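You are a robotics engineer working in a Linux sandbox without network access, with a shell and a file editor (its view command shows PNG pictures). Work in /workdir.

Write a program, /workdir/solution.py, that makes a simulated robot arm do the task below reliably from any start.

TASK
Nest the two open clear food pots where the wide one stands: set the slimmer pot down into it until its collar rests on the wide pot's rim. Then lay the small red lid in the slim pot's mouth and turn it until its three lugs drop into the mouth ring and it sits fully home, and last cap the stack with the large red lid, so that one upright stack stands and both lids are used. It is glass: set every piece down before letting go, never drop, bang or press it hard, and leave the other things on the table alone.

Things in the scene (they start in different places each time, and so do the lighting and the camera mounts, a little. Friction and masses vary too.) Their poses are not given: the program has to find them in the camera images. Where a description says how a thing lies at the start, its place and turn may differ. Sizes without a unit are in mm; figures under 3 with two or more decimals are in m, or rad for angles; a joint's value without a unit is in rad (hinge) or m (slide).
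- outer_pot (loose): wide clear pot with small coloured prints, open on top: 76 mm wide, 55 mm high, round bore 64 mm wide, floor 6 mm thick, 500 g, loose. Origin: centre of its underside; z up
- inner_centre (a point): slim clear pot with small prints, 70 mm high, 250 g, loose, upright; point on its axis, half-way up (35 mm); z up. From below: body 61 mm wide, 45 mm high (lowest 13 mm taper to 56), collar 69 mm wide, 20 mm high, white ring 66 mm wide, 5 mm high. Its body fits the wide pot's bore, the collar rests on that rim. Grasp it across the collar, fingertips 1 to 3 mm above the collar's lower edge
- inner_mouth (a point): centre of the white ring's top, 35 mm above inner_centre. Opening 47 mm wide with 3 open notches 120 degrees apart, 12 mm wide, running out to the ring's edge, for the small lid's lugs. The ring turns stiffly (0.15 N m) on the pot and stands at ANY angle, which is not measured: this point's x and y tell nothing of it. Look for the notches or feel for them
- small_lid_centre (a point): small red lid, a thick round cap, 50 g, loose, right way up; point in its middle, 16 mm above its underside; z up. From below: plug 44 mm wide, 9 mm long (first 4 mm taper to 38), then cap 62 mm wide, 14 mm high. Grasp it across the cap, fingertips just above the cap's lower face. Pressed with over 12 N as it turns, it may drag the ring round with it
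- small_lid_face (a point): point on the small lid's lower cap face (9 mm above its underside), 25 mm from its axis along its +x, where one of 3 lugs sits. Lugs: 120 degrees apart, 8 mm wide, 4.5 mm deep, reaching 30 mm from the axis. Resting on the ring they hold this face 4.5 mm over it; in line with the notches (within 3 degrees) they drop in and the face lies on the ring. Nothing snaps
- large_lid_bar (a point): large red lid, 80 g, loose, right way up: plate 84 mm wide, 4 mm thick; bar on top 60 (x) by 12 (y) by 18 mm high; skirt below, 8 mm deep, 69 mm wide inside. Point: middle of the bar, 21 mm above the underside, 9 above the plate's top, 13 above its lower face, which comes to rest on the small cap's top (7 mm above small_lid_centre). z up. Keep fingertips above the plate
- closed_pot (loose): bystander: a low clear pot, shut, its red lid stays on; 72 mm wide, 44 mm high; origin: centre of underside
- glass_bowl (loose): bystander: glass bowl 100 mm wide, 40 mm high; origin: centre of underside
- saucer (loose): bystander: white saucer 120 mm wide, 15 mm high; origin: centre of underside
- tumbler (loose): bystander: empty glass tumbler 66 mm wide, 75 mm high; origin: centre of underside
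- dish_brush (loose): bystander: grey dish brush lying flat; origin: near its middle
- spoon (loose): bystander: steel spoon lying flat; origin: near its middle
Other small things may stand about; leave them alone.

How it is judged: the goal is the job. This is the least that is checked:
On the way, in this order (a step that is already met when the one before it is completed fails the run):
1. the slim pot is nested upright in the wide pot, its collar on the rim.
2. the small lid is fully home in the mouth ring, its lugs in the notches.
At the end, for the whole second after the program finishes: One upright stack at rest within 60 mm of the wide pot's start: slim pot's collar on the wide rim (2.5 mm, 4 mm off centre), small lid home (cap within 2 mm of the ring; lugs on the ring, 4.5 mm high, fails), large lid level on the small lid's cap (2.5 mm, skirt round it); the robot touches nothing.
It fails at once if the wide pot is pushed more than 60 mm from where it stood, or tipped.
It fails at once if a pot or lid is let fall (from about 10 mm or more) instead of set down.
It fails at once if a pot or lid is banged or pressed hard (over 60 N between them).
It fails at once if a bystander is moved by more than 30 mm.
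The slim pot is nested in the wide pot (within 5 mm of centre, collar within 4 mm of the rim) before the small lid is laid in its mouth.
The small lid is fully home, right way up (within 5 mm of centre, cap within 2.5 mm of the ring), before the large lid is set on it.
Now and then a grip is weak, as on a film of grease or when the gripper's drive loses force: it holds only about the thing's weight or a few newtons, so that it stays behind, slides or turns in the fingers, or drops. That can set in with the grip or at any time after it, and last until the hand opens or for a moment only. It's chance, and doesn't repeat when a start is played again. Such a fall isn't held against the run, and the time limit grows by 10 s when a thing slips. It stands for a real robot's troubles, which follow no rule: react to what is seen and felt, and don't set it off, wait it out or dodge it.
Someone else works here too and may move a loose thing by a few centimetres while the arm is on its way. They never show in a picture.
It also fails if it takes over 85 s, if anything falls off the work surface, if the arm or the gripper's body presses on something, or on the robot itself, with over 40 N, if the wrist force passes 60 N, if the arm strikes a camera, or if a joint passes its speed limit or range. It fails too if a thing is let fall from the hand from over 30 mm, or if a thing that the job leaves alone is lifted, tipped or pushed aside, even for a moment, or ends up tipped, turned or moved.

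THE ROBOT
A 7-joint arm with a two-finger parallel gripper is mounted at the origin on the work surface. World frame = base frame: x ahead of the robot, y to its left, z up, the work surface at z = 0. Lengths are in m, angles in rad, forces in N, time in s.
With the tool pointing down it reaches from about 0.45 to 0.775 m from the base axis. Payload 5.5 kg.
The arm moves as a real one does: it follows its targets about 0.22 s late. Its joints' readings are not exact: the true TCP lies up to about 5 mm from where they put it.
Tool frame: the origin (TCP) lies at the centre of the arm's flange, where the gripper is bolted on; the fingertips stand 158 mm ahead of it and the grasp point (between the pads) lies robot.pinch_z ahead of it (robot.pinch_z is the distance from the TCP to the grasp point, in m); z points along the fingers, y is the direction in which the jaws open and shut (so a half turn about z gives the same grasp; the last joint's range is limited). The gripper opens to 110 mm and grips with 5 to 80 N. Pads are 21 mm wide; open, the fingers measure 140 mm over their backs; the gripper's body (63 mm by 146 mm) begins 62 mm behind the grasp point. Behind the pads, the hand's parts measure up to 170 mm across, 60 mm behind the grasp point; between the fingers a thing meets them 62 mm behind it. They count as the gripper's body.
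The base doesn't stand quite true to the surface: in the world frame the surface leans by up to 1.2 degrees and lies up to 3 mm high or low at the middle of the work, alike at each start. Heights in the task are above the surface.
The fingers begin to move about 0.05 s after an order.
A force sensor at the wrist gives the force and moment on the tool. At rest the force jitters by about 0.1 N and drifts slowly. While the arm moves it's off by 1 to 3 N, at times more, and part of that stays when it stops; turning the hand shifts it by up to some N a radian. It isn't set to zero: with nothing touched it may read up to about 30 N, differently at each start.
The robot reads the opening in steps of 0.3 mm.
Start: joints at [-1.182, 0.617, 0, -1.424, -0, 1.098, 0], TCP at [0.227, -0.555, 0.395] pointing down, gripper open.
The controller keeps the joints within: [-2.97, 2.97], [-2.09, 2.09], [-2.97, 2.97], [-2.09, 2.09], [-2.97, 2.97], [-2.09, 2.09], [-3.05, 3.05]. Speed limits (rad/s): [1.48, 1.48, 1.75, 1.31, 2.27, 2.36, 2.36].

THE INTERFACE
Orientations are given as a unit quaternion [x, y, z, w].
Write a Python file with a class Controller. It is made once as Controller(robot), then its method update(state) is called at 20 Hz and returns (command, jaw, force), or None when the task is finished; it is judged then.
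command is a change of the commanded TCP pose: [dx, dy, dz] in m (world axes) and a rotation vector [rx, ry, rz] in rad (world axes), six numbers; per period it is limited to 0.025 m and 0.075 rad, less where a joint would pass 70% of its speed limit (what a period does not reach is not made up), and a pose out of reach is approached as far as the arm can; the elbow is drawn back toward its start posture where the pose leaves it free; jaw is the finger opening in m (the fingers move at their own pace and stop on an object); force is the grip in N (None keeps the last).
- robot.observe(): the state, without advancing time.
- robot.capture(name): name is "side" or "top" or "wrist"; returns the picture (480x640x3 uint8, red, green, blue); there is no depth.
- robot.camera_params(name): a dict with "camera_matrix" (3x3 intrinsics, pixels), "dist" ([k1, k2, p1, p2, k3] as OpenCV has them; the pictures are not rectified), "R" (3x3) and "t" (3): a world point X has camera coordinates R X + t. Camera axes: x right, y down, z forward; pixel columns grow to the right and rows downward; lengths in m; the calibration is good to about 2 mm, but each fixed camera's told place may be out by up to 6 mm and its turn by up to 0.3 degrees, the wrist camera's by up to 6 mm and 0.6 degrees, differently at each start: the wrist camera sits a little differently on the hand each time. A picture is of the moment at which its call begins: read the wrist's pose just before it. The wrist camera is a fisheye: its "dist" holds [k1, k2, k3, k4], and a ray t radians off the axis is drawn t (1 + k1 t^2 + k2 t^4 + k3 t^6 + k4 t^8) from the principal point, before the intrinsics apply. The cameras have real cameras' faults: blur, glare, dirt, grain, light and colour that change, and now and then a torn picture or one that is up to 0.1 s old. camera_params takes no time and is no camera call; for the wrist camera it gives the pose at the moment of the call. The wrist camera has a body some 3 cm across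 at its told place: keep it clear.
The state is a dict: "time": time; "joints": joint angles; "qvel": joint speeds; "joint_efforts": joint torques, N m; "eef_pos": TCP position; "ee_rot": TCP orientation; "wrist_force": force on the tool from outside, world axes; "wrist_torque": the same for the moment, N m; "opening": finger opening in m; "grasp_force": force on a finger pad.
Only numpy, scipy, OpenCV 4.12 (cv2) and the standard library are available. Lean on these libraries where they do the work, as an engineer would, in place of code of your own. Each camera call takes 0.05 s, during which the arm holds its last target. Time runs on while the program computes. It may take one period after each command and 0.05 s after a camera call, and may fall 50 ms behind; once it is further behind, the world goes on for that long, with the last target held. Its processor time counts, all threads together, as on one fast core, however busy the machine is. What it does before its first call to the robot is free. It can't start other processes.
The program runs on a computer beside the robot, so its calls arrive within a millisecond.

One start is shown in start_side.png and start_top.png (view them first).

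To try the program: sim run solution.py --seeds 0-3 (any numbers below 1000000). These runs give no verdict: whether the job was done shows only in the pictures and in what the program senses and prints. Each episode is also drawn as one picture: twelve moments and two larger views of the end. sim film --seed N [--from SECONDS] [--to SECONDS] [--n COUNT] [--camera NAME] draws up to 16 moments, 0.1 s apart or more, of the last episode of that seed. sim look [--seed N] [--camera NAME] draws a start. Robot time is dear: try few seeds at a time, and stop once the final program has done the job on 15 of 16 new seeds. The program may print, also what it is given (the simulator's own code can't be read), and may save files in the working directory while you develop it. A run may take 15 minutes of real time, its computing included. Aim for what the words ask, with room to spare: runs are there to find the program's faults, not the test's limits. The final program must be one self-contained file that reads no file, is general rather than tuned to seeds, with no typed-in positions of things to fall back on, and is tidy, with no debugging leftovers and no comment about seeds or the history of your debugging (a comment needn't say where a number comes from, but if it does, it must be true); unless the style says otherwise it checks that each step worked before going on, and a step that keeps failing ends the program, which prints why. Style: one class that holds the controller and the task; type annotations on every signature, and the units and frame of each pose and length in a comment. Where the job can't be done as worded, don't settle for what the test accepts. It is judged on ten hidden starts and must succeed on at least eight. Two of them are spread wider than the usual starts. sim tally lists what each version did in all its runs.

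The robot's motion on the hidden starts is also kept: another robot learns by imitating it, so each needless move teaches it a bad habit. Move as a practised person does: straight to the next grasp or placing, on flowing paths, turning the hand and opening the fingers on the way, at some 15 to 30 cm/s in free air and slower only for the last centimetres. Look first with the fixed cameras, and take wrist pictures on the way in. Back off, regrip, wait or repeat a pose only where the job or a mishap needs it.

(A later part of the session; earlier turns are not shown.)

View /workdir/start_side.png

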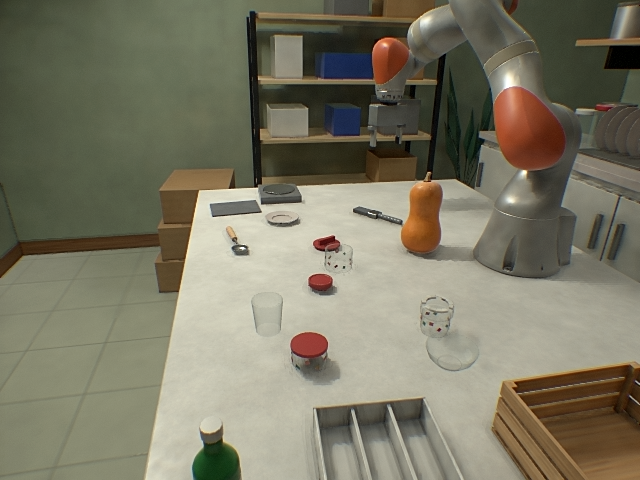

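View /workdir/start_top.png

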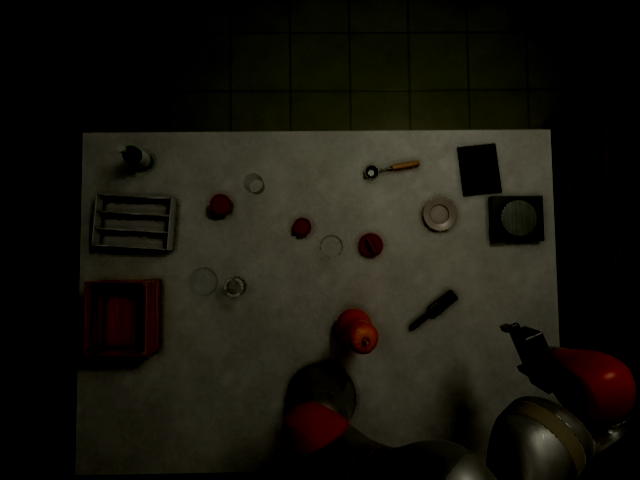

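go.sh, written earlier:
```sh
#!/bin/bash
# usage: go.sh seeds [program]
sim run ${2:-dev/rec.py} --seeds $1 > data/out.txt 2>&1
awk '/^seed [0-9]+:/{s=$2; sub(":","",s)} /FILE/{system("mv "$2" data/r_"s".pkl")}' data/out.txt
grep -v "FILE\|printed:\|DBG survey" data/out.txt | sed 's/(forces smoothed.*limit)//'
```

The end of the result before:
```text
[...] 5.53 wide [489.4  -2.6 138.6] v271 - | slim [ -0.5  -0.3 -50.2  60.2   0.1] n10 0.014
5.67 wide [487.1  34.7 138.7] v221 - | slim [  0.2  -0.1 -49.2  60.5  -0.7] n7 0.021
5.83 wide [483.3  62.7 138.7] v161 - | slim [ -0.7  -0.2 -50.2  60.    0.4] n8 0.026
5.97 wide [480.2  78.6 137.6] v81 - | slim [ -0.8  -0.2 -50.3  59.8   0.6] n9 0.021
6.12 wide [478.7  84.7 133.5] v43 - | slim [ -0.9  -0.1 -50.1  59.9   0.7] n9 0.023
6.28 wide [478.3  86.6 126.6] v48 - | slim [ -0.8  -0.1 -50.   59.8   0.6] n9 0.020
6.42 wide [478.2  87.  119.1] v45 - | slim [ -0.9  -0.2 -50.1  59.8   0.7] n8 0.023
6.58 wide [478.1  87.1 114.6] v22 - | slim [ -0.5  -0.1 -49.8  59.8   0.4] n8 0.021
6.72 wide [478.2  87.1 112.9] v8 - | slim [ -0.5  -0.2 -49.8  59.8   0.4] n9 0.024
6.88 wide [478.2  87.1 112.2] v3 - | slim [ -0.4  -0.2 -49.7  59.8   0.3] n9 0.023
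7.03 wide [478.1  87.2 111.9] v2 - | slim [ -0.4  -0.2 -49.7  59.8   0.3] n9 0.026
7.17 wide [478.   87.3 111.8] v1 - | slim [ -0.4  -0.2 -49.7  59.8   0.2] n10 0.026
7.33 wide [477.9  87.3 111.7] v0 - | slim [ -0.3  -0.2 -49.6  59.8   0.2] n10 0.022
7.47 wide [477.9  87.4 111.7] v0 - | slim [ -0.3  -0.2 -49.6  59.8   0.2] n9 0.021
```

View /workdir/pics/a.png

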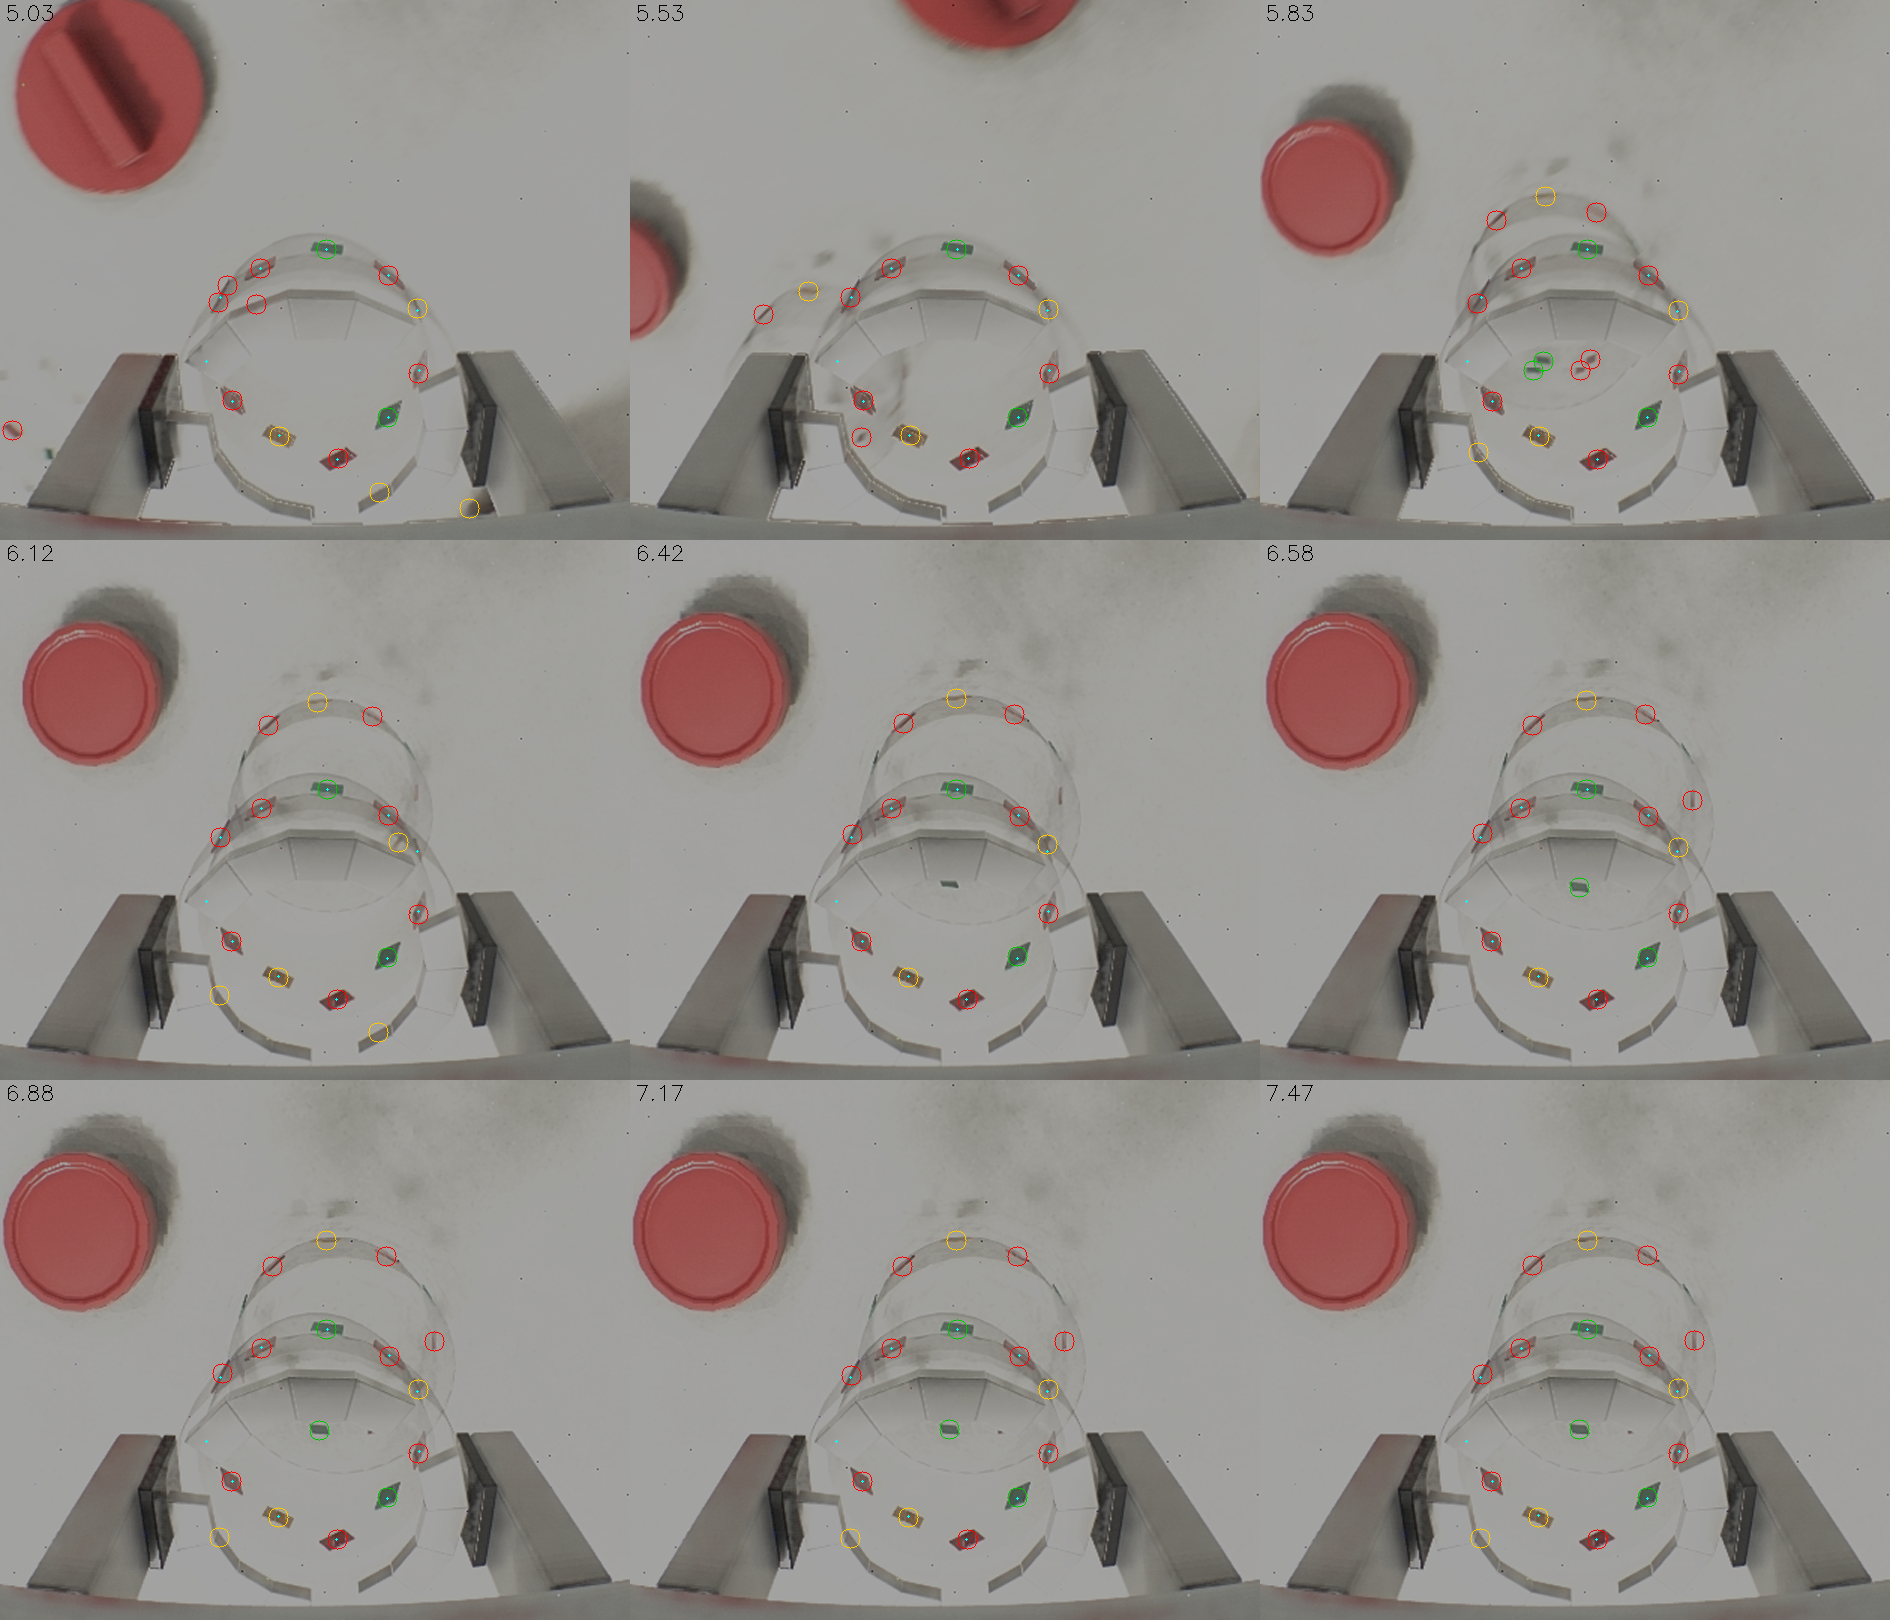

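```bash
cd /workdir; cat > dev/b2.py <<'E'
import sys; sys.path.insert(0,'dev')
from show import *
D=load(0); c=S.Controller(None)
ring=np.ones((3,3),np.uint8); ring[1,1]=0
rows=[]
for t in (5.97,6.88):
    d=min([d for d in D['ims'] if 'watch' in d],key=lambda d:abs(d['t']-t)); im=np.load(d['file'])
    f=cv2.min(cv2.max(im,cv2.erode(im,ring)),cv2.dilate(im,ring)); r,y=c._chroma(f)
    cr=lambda a:cv2.resize(a[150:330,230:420],None,fx=3.3,fy=3.3,interpolation=cv2.INTER_NEAREST)
    g=lambda a:cv2.cvtColor(np.clip(128+a*1500,0,255).astype(np.uint8),cv2.COLOR_GRAY2RGB)
    rows.append(np.hstack([cr(np.clip((im-100.)*2.6,0,255).astype(np.uint8)),cr(g(r)),cr(g(y))]))
cv2.imwrite('pics/a.png',np.vstack(rows)[...,::-1])
for s in range(2,30):
    im=cv2.imread(f'looks/wrist_{s}.png')[...,::-1].copy(); f=cv2.min(cv2.max(im,cv2.erode(im,ring)),cv2.dilate(im,ring)); r,y=c._chroma(f); m=np.hypot(r,.8*y)[:280,200:]
    print(s,im.mean().round(),np.percentile(m,[50,99,99.99])*1000,end=' | ')
E
python3 dev/b2.py
```

View /workdir/pics/a.png

```text
2 117.0 [  2.6  12.9 113.7] | 3 94.0 [ 3.1 10.7 95.8] | 4 114.0 [  3.   24.6 182.5] | 5 74.0 [  5.   12.6 103. ] | 6 124.0 [  4.   15.1 138.5] | 7 104.0 [ 4.  13.1 85.9] | 8 113.0 [  3.3  11.9 125.6] | 9 119.0 [ 3.6 12.5 41.2] | 10 128.0 [ 3.   9.5 57.2] | 11 120.0 [  3.4  14.6 117.8] | 12 76.0 [ 5.4 11.5 70.8] | 13 117.0 [  2.9  11.6 126.3] | 14 115.0 [ 3.5 11.8 75.5] | 15 124.0 [ 3.5 14.4 78. ] | 16 123.0 [ 1.5  8.4 67.6] | 17 81.0 [ 4.6 13.  64.7] | 18 81.0 [  4.9  16.9 115. ] | 19 82.0 [ 4.3 12.5 82.3] | 20 73.0 [ 4.5 12.1 84.5] | 21 72.0 [  4.8  15.4 136.1] | 22 76.0 [ 5.2 14.4 96.6] | 23 154.0 [ 1.9  7.8 59.8] | 24 154.0 [ 2.1  7.8 89.2] | 25 102.0 [ 3.8 13.8 55.3] | 26 116.0 [  3.5  13.4 104.2] | 27 129.0 [ 3.1  9.1 54.4] | 28 105.0 [ 3.9 18.1 49.6] | 29 116.0 [  6.9  21.1 105.7] |
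```

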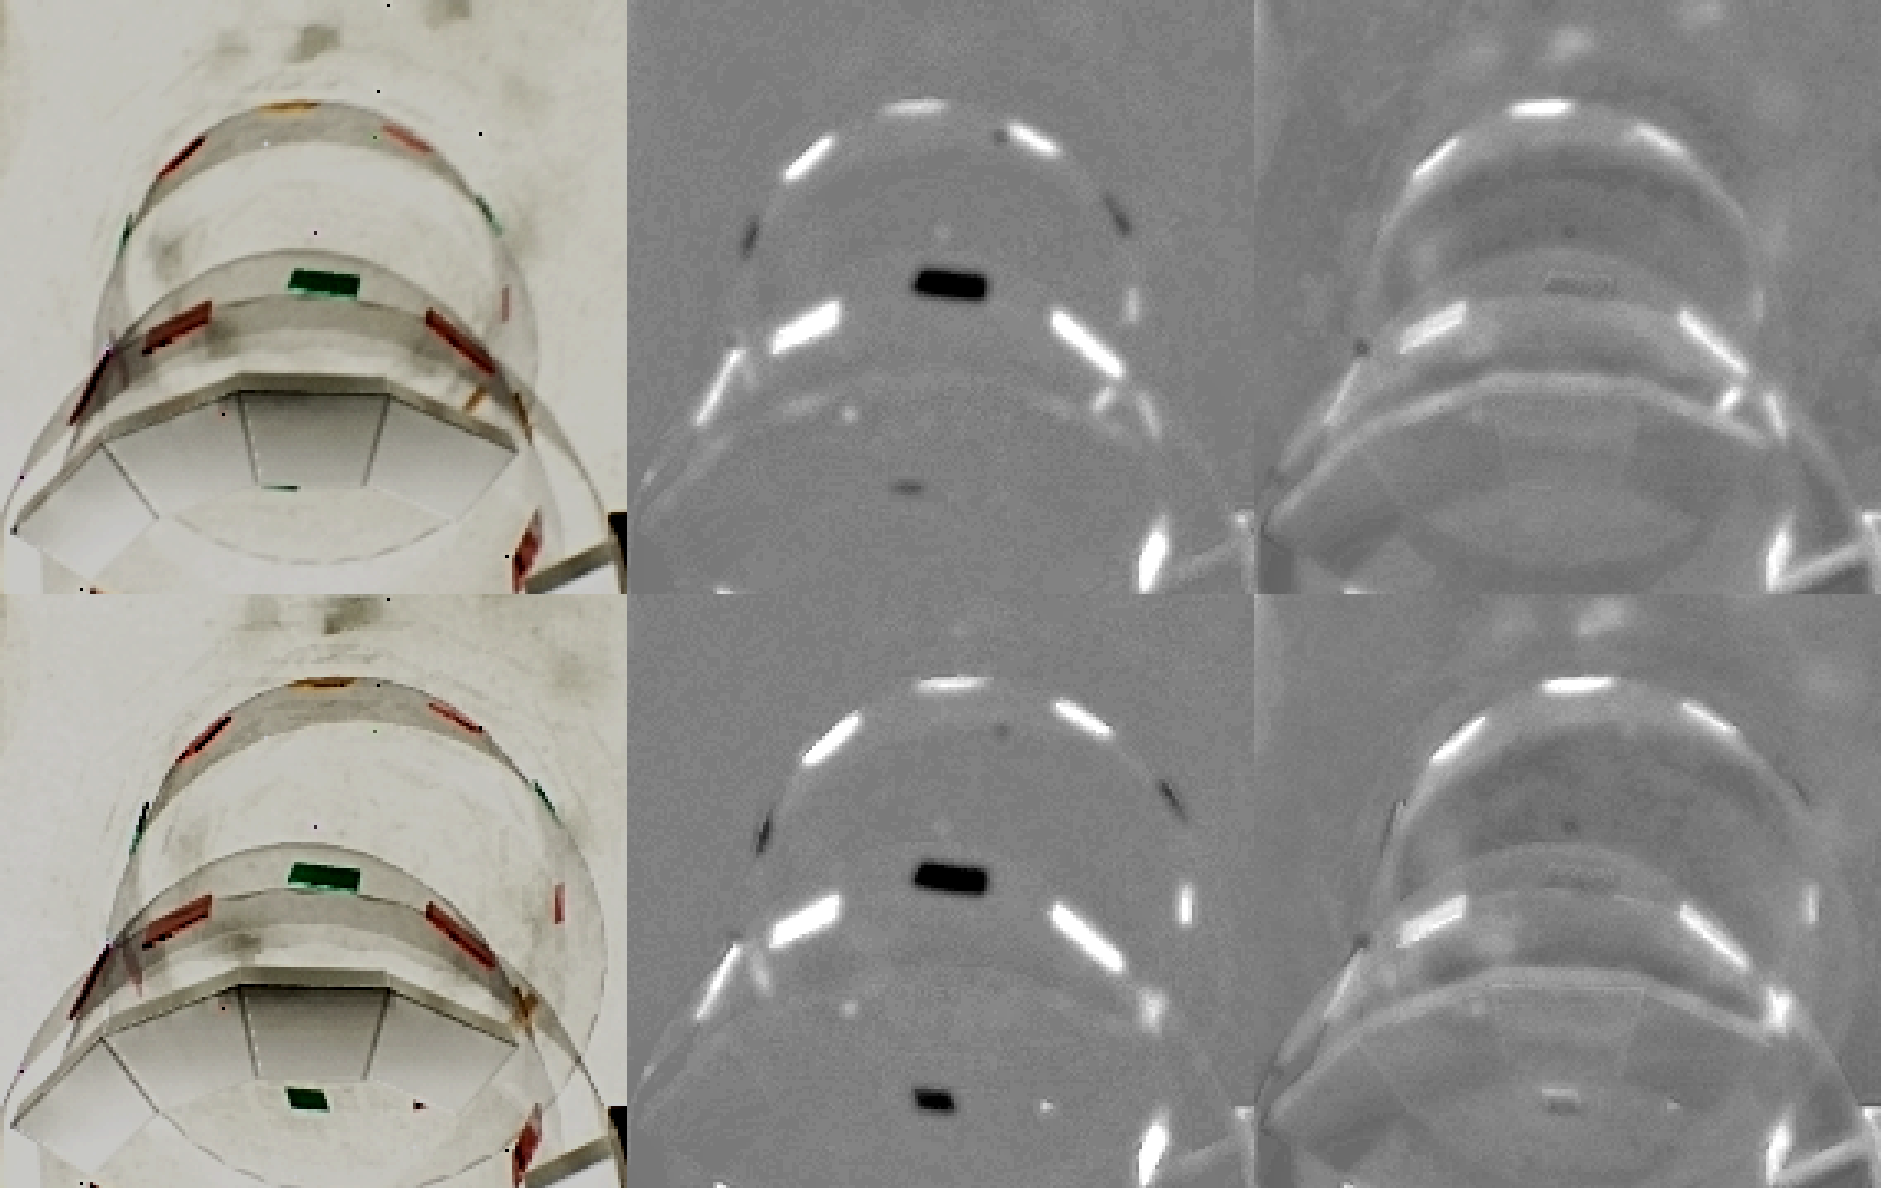

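```bash
cd /workdir; cat > dev/ed.py <<'E'
import re
class Ed:
    def __init__(s,f='/workdir/solution.py'): s.f=f; s.s=open(f).read()
    def r(s,a,b):
        assert s.s.count(a)==1,(s.s.count(a),a); s.s=s.s.replace(a,b)
    def fn(s,name,new):
        m=re.search(r'(    @staticmethod\n)?    def '+name+r'\(.*?(?=\n\n    (def |@static|# -----)|\n*\Z)',s.s,re.S); assert m,name
        s.s=s.s[:m.start()]+new.strip('\n')+s.s[m.end():]
    def save(s): open(s.f,'w').write(s.s)
E
cat > /tmp/e1.py <<'E'
import sys; sys.path.insert(0,'/workdir/dev')
from ed import Ed
e=Ed()
e.fn('_print_blobs','''
    @staticmethod
    def _print_blobs(redness: Array, yellowness: Array, hidden: Array) -> Array:
        """Small coloured patches as rows of column, row (pixels) and colour."""
        threshold = max(0.022, 6.0 * float(np.median(np.abs(redness[:340:4, ::4]))))
        blobs = []
        for sign in (1, -1):
            strength = sign * redness
            _, labels, boxes, _ = cv2.connectedComponentsWithStats(((strength > threshold) & (hidden == 0)).astype(np.uint8))
            for k in np.argsort(-boxes[:, 4])[:60]:
                x, y, w, h, area = boxes[k]
                if not 12 <= area <= 900:
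                    continue
                window = np.s_[y:y + h, x:x + w]
                patch = strength[window] * (labels[window] == k)
                if patch.max() > 1.5 * threshold:
                    weight = np.clip(patch / patch.max() - 0.3, 0, 0.3)
                    yellow = np.sum(weight * yellowness[window]) > 1.05 * np.sum(weight * patch)
                    row, column = center_of_mass(weight)
                    blobs.append((x + column, y + row, GREEN if sign < 0 else YELLOW if yellow else RED))
        return np.array(blobs).reshape(-1, 3)
''')
e.r('''        picture = cv2.medianBlur(self.robot.capture("wrist"), 3)
        camera = self._moved''','''        picture = self.robot.capture("wrist")
        camera = self._moved''')
e.r('''        coarse = cv2.resize(picture, (80, 60)''','''        around = np.array([[1, 1, 1], [1, 0, 1], [1, 1, 1]], np.uint8)
        picture = cv2.min(cv2.max(picture, cv2.erode(picture, around)), cv2.dilate(picture, around))  # no hot pixels
        coarse = cv2.resize(picture, (80, 60)''')
e.r("np.where(np.abs(cast) < 0.07, cast, 0)","np.where(np.abs(cast) < 0.04, cast, 0)")
e.fn('_fit_prints','''
    def _fit_prints(self, piece: Piece, camera: Camera, blobs: Array, prior: Array, doubt: Array,
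                    radius: float) -> SimpleNamespace | None:
        """A pot's pose from its prints, within radius (m) of the prior, and the blobs that it explains.

        Poses and their doubt are as in _axes, in the camera's frame of reference.
        """
        if len(blobs) < 3:
            return None
        rays = self._rays(camera, blobs[:, :2])
        alike = piece.colours[:, None] == blobs[:, 2]

        def bearings(pose: Array) -> Array:
            lines = piece.prints @ self._axes(pose).T + pose[:3] - camera.centre
            return lines / np.linalg.norm(lines, axis=1, keepdims=True)

        def refine(pose: Array) -> SimpleNamespace | None:
            centre = np.r_[prior[:3], pose[3], prior[4]]
            for reach in (6.0, 3.0, 2.0):
                gaps = np.linalg.norm(bearings(pose)[:, None] - rays, axis=2) * camera.K[0, 0] + 1e3 * ~alike
                nearest = gaps.argmin(1)
                seen = np.flatnonzero((gaps.min(1) < reach) & (gaps.argmin(0)[nearest] == np.arange(len(gaps))))
                if len(seen) < 3:
                    return None
                if reach > 2.0:
                    def misfit(pose: Array) -> Array:
                        off = (bearings(pose)[seen] - rays[nearest[seen]]).ravel() * camera.K[0, 0] / 0.6
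                        return np.r_[off, self._gaussian((pose - centre) / doubt)]

                    pose = least_squares(misfit, pose, x_scale=np.minimum(doubt, 0.01), loss="soft_l1", max_nfev=8).x
            # Fewer prints will do for a pot that is turned, or turned and placed, as expected.
            unturned = abs(pose[3] - prior[3]) < 0.15
            unmoved = unturned and np.linalg.norm(pose[:2] - prior[:2]) < 0.004
            merit = np.sum(1 - (gaps.min(1)[seen] / 4) ** 2) + 1.5 * unturned + 0.6 * unmoved
            return SimpleNamespace(pose=pose, used=nearest[seen], merit=merit)

        found = [refine(prior)]
        if found[0] is None or found[0].merit < 8.0:
            found += [refine(start) for start in self._print_votes(piece, camera, rays, alike, prior, radius)]
        return max((fit for fit in found if fit and fit.merit > 5.2), key=lambda fit: fit.merit, default=None)

    def _print_votes(self, piece: Piece, camera: Camera, rays: Array, alike: Array, prior: Array,
                     radius: float) -> list[Array]:
        """Likely poses, as in _fit_prints: each blob paired with each print of its colour votes at every turn."""
        prints, seen = np.nonzero(alike)
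        reach = (prior[2] + piece.prints[prints, 2] - camera.centre[2]) / rays[seen, 2]
        spots = (camera.centre + rays[seen] * reach[:, None])[:, :2] @ [1, 1j] - complex(*prior[:2])
        near = np.argsort(np.abs(spots))[:min(140, np.sum(np.abs(spots) < radius + 0.04))]
        if len(near) < 4:
            return []
        turns = np.linspace(-np.pi, np.pi, 72, endpoint=False)
        votes = spots[near] - np.exp(1j * (prior[3] + turns))[:, None] * (piece.prints[prints[near], :2] @ [1, 1j])
        votes = votes.astype(np.complex64)
        support = np.clip(1 - (np.abs(votes[:, :, None] - votes[:, None]) / 0.004) ** 2, 0, None).sum(2)
        support = (support + 1.5 * (np.abs(turns) < 0.1)[:, None]) * (np.abs(votes) < radius)
        starts = []
        for _ in range(3):
            turn, vote = np.unravel_index(np.argmax(support), support.shape)
            best = votes[turn, vote]
            support[(np.abs(self._wrap(turns - turns[turn])) < 0.3)[:, None] & (np.abs(votes - best) < 0.008)] = 0
            starts.append(prior + [best.real, best.imag, 0.0, turns[turn], 0.0])
        return starts
''')
e.r("pose = np.r_[piece.pos, piece.yaw, 0.0]","pose = np.r_[piece.pos[:2], piece.level, piece.yaw, 0.0]")
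e.r('''        """pos (m) and yaw (rad): table frame. prints: m, piece frame. slack: m of doubt in its height."""''',
'''        """pos (m) and yaw (rad) are in the table frame, prints (m) in the piece's.

        level is the height at which its underside is expected (m, table frame), give or take slack (m).
        """''')
e.r("slack=0.005, sightings","level=0.0, slack=0.004, sightings")
# survey
e.fn('_survey','''
    def _survey(self, names: list[str]) -> bool:
        """Find the named pieces, standing on the surface, in the side and top pictures."""
        side, top = self._told_camera("side"), self._told_camera("top")
        views = []
        for camera, name, count in ((side, "side", 3), (top, "top", 1)):
            picture = sum(self.robot.capture(name).astype(np.float32) for _ in range(count)) / count
            views.append(cv2.undistort(picture, camera.K, camera.dist))
        side_view, top_view = views
        top_grey = cv2.GaussianBlur(np.log(top_view.mean(2) + 8), (0, 0), 0.8)
        edges = self._on_grid(cv2.magnitude(cv2.Sobel(top_grey, -1, 1, 0), cv2.Sobel(top_grey, -1, 0, 1)), top, 0.05)
        busy = np.clip(edges / (np.median(edges) + 0.01) / 2 - 1, 0, 1)
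        self.clutter = cv2.GaussianBlur(busy, (0, 0), 0.008 / GRID_STEP)

        spots = self._spot_maps(side_view)
        side_red, top_red = self._redness(side_view), self._redness(top_view)
        options, yaws = {}, {}
        for name in names:
            if name in PRINTS:
                ring = np.zeros((41, 41), np.float32)
                cv2.circle(ring, (20, 20), round((SIZES[name][0] - 0.003) / GRID_STEP), 1.0, 3)
                from_side, yaws[name] = self._print_score(name, spots, side)
                from_top = 0.15 * cv2.filter2D(busy, -1, ring / ring.sum())
            else:
                from_side, from_top = self._disc_score(name, side_red, side), self._disc_score(name, top_red, top)
            options[name] = self._peaks(from_side, from_top)

        def merit(choice: tuple[SimpleNamespace, ...]) -> float:
            return sum(peak.score for peak in choice) - np.sum(pdist([peak.place for peak in choice]) < 0.055)

        best = dict(zip(names, max(product(*options.values()), key=merit)))
        print("DBG survey", {k: (v.place, v.shift, np.round([v.score] + [o.score for o in options[k]], 2)) for k, v in best.items()})
        # The side camera sees the surface at a flat angle; where both see a lid, the top one places it better.
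        shifts = [peak.shift for peak in best.values() if peak.shift is not None]
        shift = 0.8 * np.median(shifts, 0) if shifts else np.zeros(2)
        for name, peak in best.items():
            if name in LABELS and peak.score < (0.55 if name in PRINTS else 0.3):
                return self._fail(f"the fixed cameras do not show the {LABELS[name]}")
            piece = self.pieces[name]
            piece.pos = np.r_[peak.place + shift, piece.level]
            if name in PRINTS:
                piece.yaw = float(yaws[name][peak.cell])
            elif name == "large":
                piece.yaw = self._bar_yaw(top_view[..., 0], top, piece.pos)
        return True
''')
e.fn('_peaks','''
    @staticmethod
    def _peaks(from_side: Array, from_top: Array) -> list[SimpleNamespace]:
        """The best three places by the side camera (m, table frame), helped by the top one's scores nearby.

        shift (m) leads to where the top camera has the piece, if it shows it well.
        """
        rows, columns = 5, 9  # cells by which the cameras may disagree
        score = from_side + cv2.dilate(from_top, np.ones((2 * rows + 1, 2 * columns + 1), np.uint8)) * (from_side > 0.1)
        padded = np.pad(from_top, ((rows, rows), (columns, columns)))
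        peaks = []
        for _ in range(3):
            _, value, _, (j, i) = cv2.minMaxLoc(score)
            _, seen, _, (dj, di) = cv2.minMaxLoc(padded[i:i + 2 * rows + 1, j:j + 2 * columns + 1])
            shift = GRID_STEP * np.array([di - rows, dj - columns]) if seen > 0.5 else None
            peaks.append(SimpleNamespace(cell=(i, j), place=GRID_ORIGIN + GRID_STEP * np.array([i, j]), score=value, shift=shift))
            cv2.circle(score, (j, i), round(0.055 / GRID_STEP), -1.0, -1)
        return peaks
''')
e.r("from scipy.spatial.transform","from scipy.spatial.distance import pdist\nfrom scipy.spatial.transform")
e.r('''camera: Camera) -> Array:
        """The share of a pot's prints found with the pot on each grid cell, at its best turn."""''','''camera: Camera) -> tuple[Array, Array]:
        """The share of a pot's prints found with the pot on each grid cell, and its best yaw there (rad, table frame)."""''')
e.r("        best = np.zeros(GRID_SHAPE, np.float32)\n        for yaw","        best, yaws = np.zeros((2, *GRID_SHAPE), np.float32)\n        for yaw")
e.r("            np.maximum(best, total, out=best)\n        return best / len(prints)","            yaws[total > best] = yaw\n            np.maximum(best, total, out=best)\n        return best / len(prints), yaws")
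e.r('''        self.top = error[:2]
        wide.slack = 0.0007
''','''        self.top = error[:2]
        if name == "slim":
            wide.level, wide.slack = piece.pos[2] - MOVES[name].seat, 0.0007
            wide.prints = np.r_[wide.prints, (piece.prints @ self._turn(piece.yaw).T + np.r_[self.top, 0.010]) @ self._turn(wide.yaw)]
            wide.colours = np.r_[wide.colours, piece.colours]
''')
e.r('''            piece.pos = self.pos + self.R @ self.offset
''','''            piece.pos, piece.yaw = self.pos + self.R @ self.offset, piece.yaw + self.yaw - self.held_yaw
            piece.level = piece.pos[2]
''')
e.save()
E
python3 /tmp/e1.py; sed -i 's/c._chroma(cv2.medianBlur(im,3))/c._chroma(im)/' dev/show.py dev/fitdisc.py; sed -i 's/(p.pos.copy(),p.yaw,p.slack)/dict(vars(p),pos=p.pos.copy(),sightings=None)/' dev/rec.py; python3 dev/off.py | grep -v DBG | awk '{print $2,$3}' | sort | uniq -c;  dev/go.sh 0 | tail -22;python3 dev/show.py 0 0 40 >/tmp/o; cat /tmp/o; python3 dev/show.py 0 7 22 >/dev/null
```

View /workdir/pics/a.png

```text
     22 True True
seed 0: ran (30.57 s, 0.27 s of it while the program computed)
  peaks : {'wrist_N': 16.58, 'joint_speed': 0.44}
    DBG touch slim -1.226501752051988 [ -0.625  -0.16  -49.932] 0.010827299872007663 [0.477 0.077 0.001]
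    DBG seated slim [ 0.434 -0.302 -0.277] 2
    DBG touch small 1.2997981700650225 [ -1.57   -0.179 -14.529] 0.06919824389335733 [0.477 0.076 0.001]
    DBG seated small [ 1.564 -0.789  3.315] 2
    15.0 s, small lid: it lies [ 1.6 -0.8  3.3] mm from its seat.
    DBG touch small 1.9883857125296 [ -1.278  -0.123 -14.209] 0.0490085822669802 [0.477 0.076 0.   ]
    DBG seated small [ 0.945 -0.586  3.676] 2
    18.3 s, small lid: it lies [ 0.9 -0.6  3.7] mm from its seat.
    DBG touch small 1.8507106559910032 [ -1.112  -0.12  -14.182] 0.041270251035607816 [0.477 0.076 0.001]
    DBG seated small [ 0.81  -0.594  3.259] 2
    21.6 s, small lid: it lies [ 0.8 -0.6  3.3] mm from its seat.
    DBG touch small 1.3927266552223734 [ -1.259  -0.11  -14.13 ] 0.04808684158414808 [0.477 0.076 0.001]
    DBG seated small [ 0.776 -0.549  3.082] 2
    25.0 s, small lid: it lies [ 0.8 -0.5  3.1] mm from its seat.
    DBG touch small 1.3842503293017006 [ -1.465  -0.101 -14.245] 0.050144776916859896 [0.477 0.076 0.001]
    DBG seated small [ 0.915 -0.63   3.312] 2
    28.4 s, small lid: it lies [ 0.9 -0.6  3.3] mm from its seat.
    Stopping: the small lid is not in place after 5 attempts.
seed 0 drawn, picture: /workdir/pics/film_28_0.png
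1 run
0.54 slim [ 226.8 -559.   223.4] v2 - | None - 0.011
0.79 slim [ 238.5 -551.2  223.4] v110 - | None - 0.009
1.04 slim [ 278.5 -521.9  223.4] v247 - | None - 0.011
1.29 slim [ 328.2 -476.5  223.4] v277 [ 464.9 -151.6    1.8   24.5   -0. ] n6 | None - 0.014
1.54 slim [ 373.2 -423.4  221.9] v280 [ 466.2 -149.7    1.5   24.5   -0. ] n8 | None - 0.012
1.79 slim [ 410.3 -364.2  205.9] v291 [ 467.2 -148.8    1.9   23.9   -0. ] n6 | None - 0.023
2.04 slim [ 439.  -300.4  182.9] v295 [ 468.1 -145.6   -0.4   23.8   -0. ] n4 | None - 0.017
2.29 slim [ 458.4 -233.7  158.5] v288 [ 469.  -134.5   -3.6   26.4   -0. ] n6 | None - 0.023
2.44 slim [ 464.5 -197.7  143.3] v235 [ 468.  -144.6   -1.5   25.5   -0. ] n6 | None - 0.025
2.59 slim [ 467.  -170.9  129.1] v176 [ 468.4 -144.7   -0.1   25.2   -0. ] n7 | None - 0.015
2.74 slim [ 467.8 -154.7  118.4] v102 [ 468.5 -144.4   -0.2   25.2   -0. ] n9 | None - 0.015
2.89 slim [ 468.2 -148.   109.1] v69 [ 468.6 -144.4    0.2   25.1   -0. ] n9 | None - 0.016
3.04 slim [ 468.4 -145.6   98.7] v68 [ 468.7 -144.5    0.7   24.8   -0. ] n7 | None - 0.017
3.19 slim [ 468.5 -144.9   86.5] v87 [ 468.8 -144.6    1.    24.6    0. ] n7 | None - 0.015
3.34 slim [ 468.7 -144.6   69.6] v109 [ 468.9 -144.6   -3.3   24.6   -0. ] n8 | None - 0.019
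3.49 slim [ 468.6 -144.5   57.1] v65 [ 468.1 -144.1   -2.5   24.4   -0. ] n8 | None - 0.016
3.64 slim [ 468.6 -144.5   51.6] v25 [ 468.5 -144.3    0.5   24.5   -0. ] n9 | None - 0.014
4.04 wide [ 468.6 -144.4   49.4] v0 - | slim [ -0.4  -0.1 -49.5  58.    0.3] n9 0.015
4.29 wide [ 468.4 -144.3   55.6] v66 - | slim [ -0.4  -0.1 -49.8  58.    0.3] n9 0.017
4.54 wide [ 469.  -143.8   91.4] v178 [475.4  74.4  -2.3 103.3  -0. ] n4 | slim [ -0.3  -0.2 -49.9  58.1   0.1] n9 0.025
4.79 wide [ 474.5 -124.3  126.9] v174 [478.1  87.6   3.3 101.4  -0. ] n5 | slim [ -0.5  -0.2 -50.1  58.1   0.5] n9 0.028
5.04 wide [484.1 -69.9 137.2] v258 [477.2  87.   -2.6 101.7  -0. ] n5 | slim [ -0.6  -0.2 -50.3  58.3   0.5] n9 0.021
5.29 wide [487.3  -2.3 138.6] v270 - | slim [ -0.5  -0.3 -50.2  58.5   0.2] n8 0.021
5.44 wide [485.8  34.9 138.7] v220 [476.8  76.3  -2.  102.2   0. ] n6 | slim [ -0.4  -0.3 -50.2  58.3   0.2] n8 0.020
5.59 wide [482.7  62.8 138.6] v160 [476.8  76.8  -2.3 102.2  -0. ] n5 | slim [ -0.7  -0.2 -50.3  58.2   0.6] n8 0.029
5.74 wide [479.3  78.4 136.1] v81 [477.3  76.5   0.8 102.2  -0. ] n6 | slim [ -1.   -0.2 -50.4  58.    0.9] n9 0.020
5.89 wide [477.7  80.5 128.3] v60 [477.6  76.5   1.3 101.8   0. ] n7 | slim [ -0.7  -0.2 -50.1  57.9   0.7] n9 0.018
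6.04 wide [477.6  78.3 120.4] v42 [477.3  76.4  -1.7 101.7  -0. ] n8 | slim [ -0.6  -0.2 -49.9  57.9   0.6] n9 0.021
6.19 wide [477.7  77.  118.2] v13 [477.5  76.5   0.3 101.3   0. ] n7 | slim [ -0.6  -0.2 -49.8  58.    0.6] n9 0.017
8.29 slim [477.9  76.2  59.2] v1 [477.8  76.2  10.1  24.4  -0. ] n7 | None - 0.014
8.39 slim [478.   76.2  59.4] v1 [477.8  76.2  10.6  24.7  -0. ] n7 | None - 0.021
8.49 small [478.   76.2  59.4] v1 [571.5 132.1  -0.1  -0.   -0. ] n36 | None - 0.020
8.64 small [477.9  76.2  63.3] v41 [571.5 132.2  -0.1  -0.   -0. ] n36 | None - 0.017
8.79 small [478.   76.2  78.1] v112 [571.8 132.5  -0.5  -0.   -0. ] n36 | None - 0.015
8.94 small [480.4  77.3  97.1] v119 [571.8 132.6  -0.4  -0.   -0. ] n36 | None - 0.013
9.09 small [491.3  83.1 108.8] v114 [572.2 133.1  -1.3  -0.    0. ] n36 | None - 0.015
9.24 small [510.7  93.6 113.1] v151 [572.1 132.8  -1.2  -0.   -0. ] n36 | None - 0.019
9.39 small [532.7 106.6 114.5] v163 [572.1 132.1   0.2  -0.    0. ] n36 | None - 0.012
9.54 small [554.1 120.3 114.8] v153 [571.8 131.9   0.2  -0.    0. ] n36 | None - 0.015
9.69 small [566.1 128.5 111.6] v77 [571.4 132.   -0.4  -0.    0. ] n36 | None - 0.016
9.84 small [570.4 131.4  98.6] v102 [571.4 132.   -0.3  -0.    0. ] n36 | None - 0.013
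9.99 small [571.7 132.2  78.3] v138 [571.4 132.    0.1  -0.    0. ] n36 | None - 0.015
10.14 small [571.9 132.3  56. ] v142 [571.3 131.9 -10.9  -0.    0. ] n36 | None - 0.018
10.29 small [571.8 132.2  34.7] v127 [571.3 132.    0.   -0.    0. ] n36 | None - 0.012
10.44 small [571.5 132.   21. ] v71 [571.1 132.1  -0.3  -0.    0. ] n34 | None - 0.015
10.59 small [571.4 132.   15.1] v27 [571.2 132.1  -0.7   0.    0. ] n30 | None - 0.014
10.74 small [571.3 132.   13.1] v9 [571.  131.9  -1.   -0.    0. ] n31 | None - 0.014
11.09 wide [571.2 132.   12.2] v0 - | small [ -3.4  -0.3 -16.7  15.2   7.4] n27 0.017
11.24 wide [571. 132.  13.] v12 - | small [ -4.2  -0.3 -17.8  15.2   9.2] n27 0.015
11.39 wide [571.  132.   23.2] v87 - | small [ -3.9  -0.1 -17.5  15.2   8.8] n28 0.018
11.54 wide [571.3 132.   46. ] v164 - | small [ -2.6  -0.3 -15.9  15.2   6. ] n28 0.026
11.69 wide [569.7 130.7  74.1] v178 - | small [ -2.   -0.3 -15.2  15.2   4.2] n28 0.019
11.84 wide [559.7 123.5  96.4] v158 - | small [ -1.5  -0.3 -14.6  15.2   3.1] n28 0.021
11.99 wide [541.5 111.2 107.3] v159 - | small [ -1.5  -0.2 -14.5  15.2   3.2] n28 0.018
12.14 wide [519.3  97.4 111.2] v170 [478.6  76.8   0.1 100.3   0. ] n4 | small [ -1.4  -0.2 -14.4  15.2   3.2] n28 0.025
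12.29 wide [497.3  85.1 112.5] v148 [466.9  70.7   0.1 101.7   0. ] n5 | small [ -1.5  -0.2 -14.5  15.2   3.4] n28 0.026
12.44 wide [485.5  78.9 112.1] v64 [475.   75.1   0.5 101.6   0. ] n8 | small [ -1.6  -0.2 -14.6  15.2   4. ] n28 0.027
12.59 wide [477.3  74.6 111.1] v57 [477.2  76.4   0.6 101.6   0. ] n8 | small [ -1.7  -0.2 -14.7  15.2   3.8] n28 0.024
12.74 wide [473.9  72.9 108.2] v23 [477.3  76.5   0.7 101.8   0. ] n8 | small [ -1.6  -0.2 -14.5  15.2   3.8] n28 0.022
12.89 wide [476.2  74.2 106. ] v22 [477.2  76.3   0.7 102.    0. ] n6 | small [ -1.5  -0.2 -14.4  15.2   3.6] n28 0.032
13.04 wide [478.1  75.3 105.6] v12 [477.8  76.7   0.5 101.9   0. ] n8 | small [ -1.6  -0.2 -14.6  15.2   4.2] n28 0.023
14.94 small [479.3  75.9  87.3] v1 [479.   75.7  74.9  -0.    0. ] n35 | None - 0.017
15.04 small [479.3  75.9  87.4] v1 [479.   75.7  74.9   0.    0. ] n35 | None - 0.017
15.14 small [479.3  75.9  87.5] v1 [479.   75.7  74.9  -0.    0. ] n36 | None - 0.020
15.29 small [479.2  75.8  91.2] v37 [479.   75.7  74.2  -0.    0. ] n35 | None - 0.015
15.44 small [479.2  75.8  98. ] v38 [478.8  75.7  75.6  -0.    0. ] n36 | None - 0.016
15.59 small [479.1  75.7  97.2] v22 [479.   75.7  74.9  -0.    0. ] n36 | None - 0.015
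15.74 small [479.   75.7  92.1] v32 [478.9  75.7  72.6  -0.    0. ] n36 | None - 0.015
15.89 small [478.9  75.7  89.1] v15 [479.2  75.7  75.2  -0.    0. ] n35 | None - 0.016
16.29 wide [479.   75.7  87.6] v0 [477.5  76.4   0.1 101.6   0. ] n9 | small [ -1.3  -0.1 -14.2  13.9   3.5] n29 0.023
16.44 wide [478.6  75.8  88.7] v15 [477.1  76.4   0.5 101.9   0. ] n8 | small [ -1.4  -0.1 -14.4  13.9   3.9] n28 0.023
18.19 small [478.6  76.   87.3] v1 [478.3  75.8  74.9   0.    0. ] n36 | None - 0.018
18.29 small [478.6  76.   87.5] v1 [478.3  75.8  75.    0.    0. ] n36 | None - 0.013
18.39 small [478.6  76.   87.5] v1 [478.3  75.8  75.    0.    0. ] n35 | None - 0.019
18.54 small [478.5  75.9  91.2] v37 [478.2  75.8  77.2   0.    0. ] n35 | None - 0.014
18.69 small [478.5  75.9  98. ] v38 [478.   75.8  77.1   0.    0. ] n36 | None - 0.013
18.84 small [478.4  75.9  97.3] v20 [478.3  75.9  74.9   0.    0. ] n36 | None - 0.018
18.99 small [478.3  75.8  93.1] v27 [478.3  75.9  75.    0.    0. ] n36 | None - 0.013
19.14 small [478.2  75.8  89.8] v18 [478.4  75.8  75.1   0.    0. ] n35 | None - 0.011
19.54 wide [478.3  75.8  87.7] v0 [477.4  76.3   1.  101.6   0. ] n8 | small [ -1.1  -0.1 -14.2  13.9   2.9] n29 0.024
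19.69 wide [478.   75.9  88.8] v14 [477.3  76.4   0.2 101.7   0. ] n9 | small [ -1.2  -0.1 -14.4  13.9   3.3] n29 0.020
21.49 small [478.5  75.9  87.5] v1 [478.2  75.7  74.9   0.    0. ] n36 | None - 0.014
21.59 small [478.5  75.9  87.7] v1 [478.2  75.7  74.9   0.    0. ] n35 | None - 0.013
21.69 small [478.5  75.9  87.8] v1 [478.2  75.8  75.    0.    0. ] n35 | None - 0.014
21.84 small [478.4  75.9  91.4] v36 [478.2  75.7  74.2   0.    0. ] n35 | None - 0.014
21.99 small [478.4  75.8  98.1] v38 [478.1  75.8  77.1   0.    0. ] n36 | None - 0.018
22.14 small [478.4  75.8  97.3] v22 [478.2  75.7  73.4   0.    0. ] n36 | None - 0.014
22.29 small [478.2  75.8  92.1] v32 [478.3  75.7  75.2   0.    0. ] n36 | None - 0.016
22.44 small [478.2  75.8  89. ] v15 [478.4  75.7  75.1   0.    0. ] n35 | None - 0.016
22.84 wide [478.2  75.7  87.5] v0 [477.5  76.5   1.  101.3   0. ] n8 | small [ -1.3  -0.1 -14.1  13.9   3.4] n29 0.023
22.99 wide [478.   75.8  88.6] v15 [477.4  76.3   0.5 102.    0. ] n8 | small [ -1.4  -0.1 -14.3  13.9   3.8] n29 0.022
24.89 small [478.6  76.   87.2] v1 [478.2  75.8  74.9   0.    0. ] n35 | None - 0.017
24.99 small [478.6  76.   87.3] v1 [478.2  75.9  74.9   0.    0. ] n36 | None - 0.014
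25.09 small [478.6  76.   87.4] v1 [478.3  75.8  75.    0.    0. ] n36 | None - 0.014
25.24 small [478.4  75.9  91.1] v37 [478.1  75.8  74.3   0.    0. ] n35 | None - 0.015
25.39 small [478.4  75.9  98. ] v39 [478.   75.8  74.1   0.    0. ] n35 | None - 0.017
25.54 small [478.4  75.9  97.3] v21 [478.2  75.8  74.9   0.    0. ] n36 | None - 0.015
25.69 small [478.2  75.8  92.1] v33 [478.3  75.8  75.2   0.    0. ] n36 | None - 0.016
25.84 small [478.2  75.8  88.9] v15 [478.4  75.8  75.1   0.    0. ] n35 | None - 0.018
26.24 wide [478.2  75.8  87.4] v0 [477.5  76.3   0.9 101.6   0. ] n8 | small [ -1.5  -0.1 -14.2  13.9   3.8] n28 0.019
26.39 wide [478.   75.9  88.5] v15 [477.4  76.3   0.3 101.8   0. ] n9 | small [ -1.5  -0.1 -14.4  13.9   3.8] n29 0.022
28.29 small [478.7  75.9  87.1] v1 [478.3  75.7  74.9   0.    0. ] n35 | None - 0.017
28.39 small [478.7  75.9  87.2] v1 [478.4  75.7  75.    0.    0. ] n35 | None - 0.013
```

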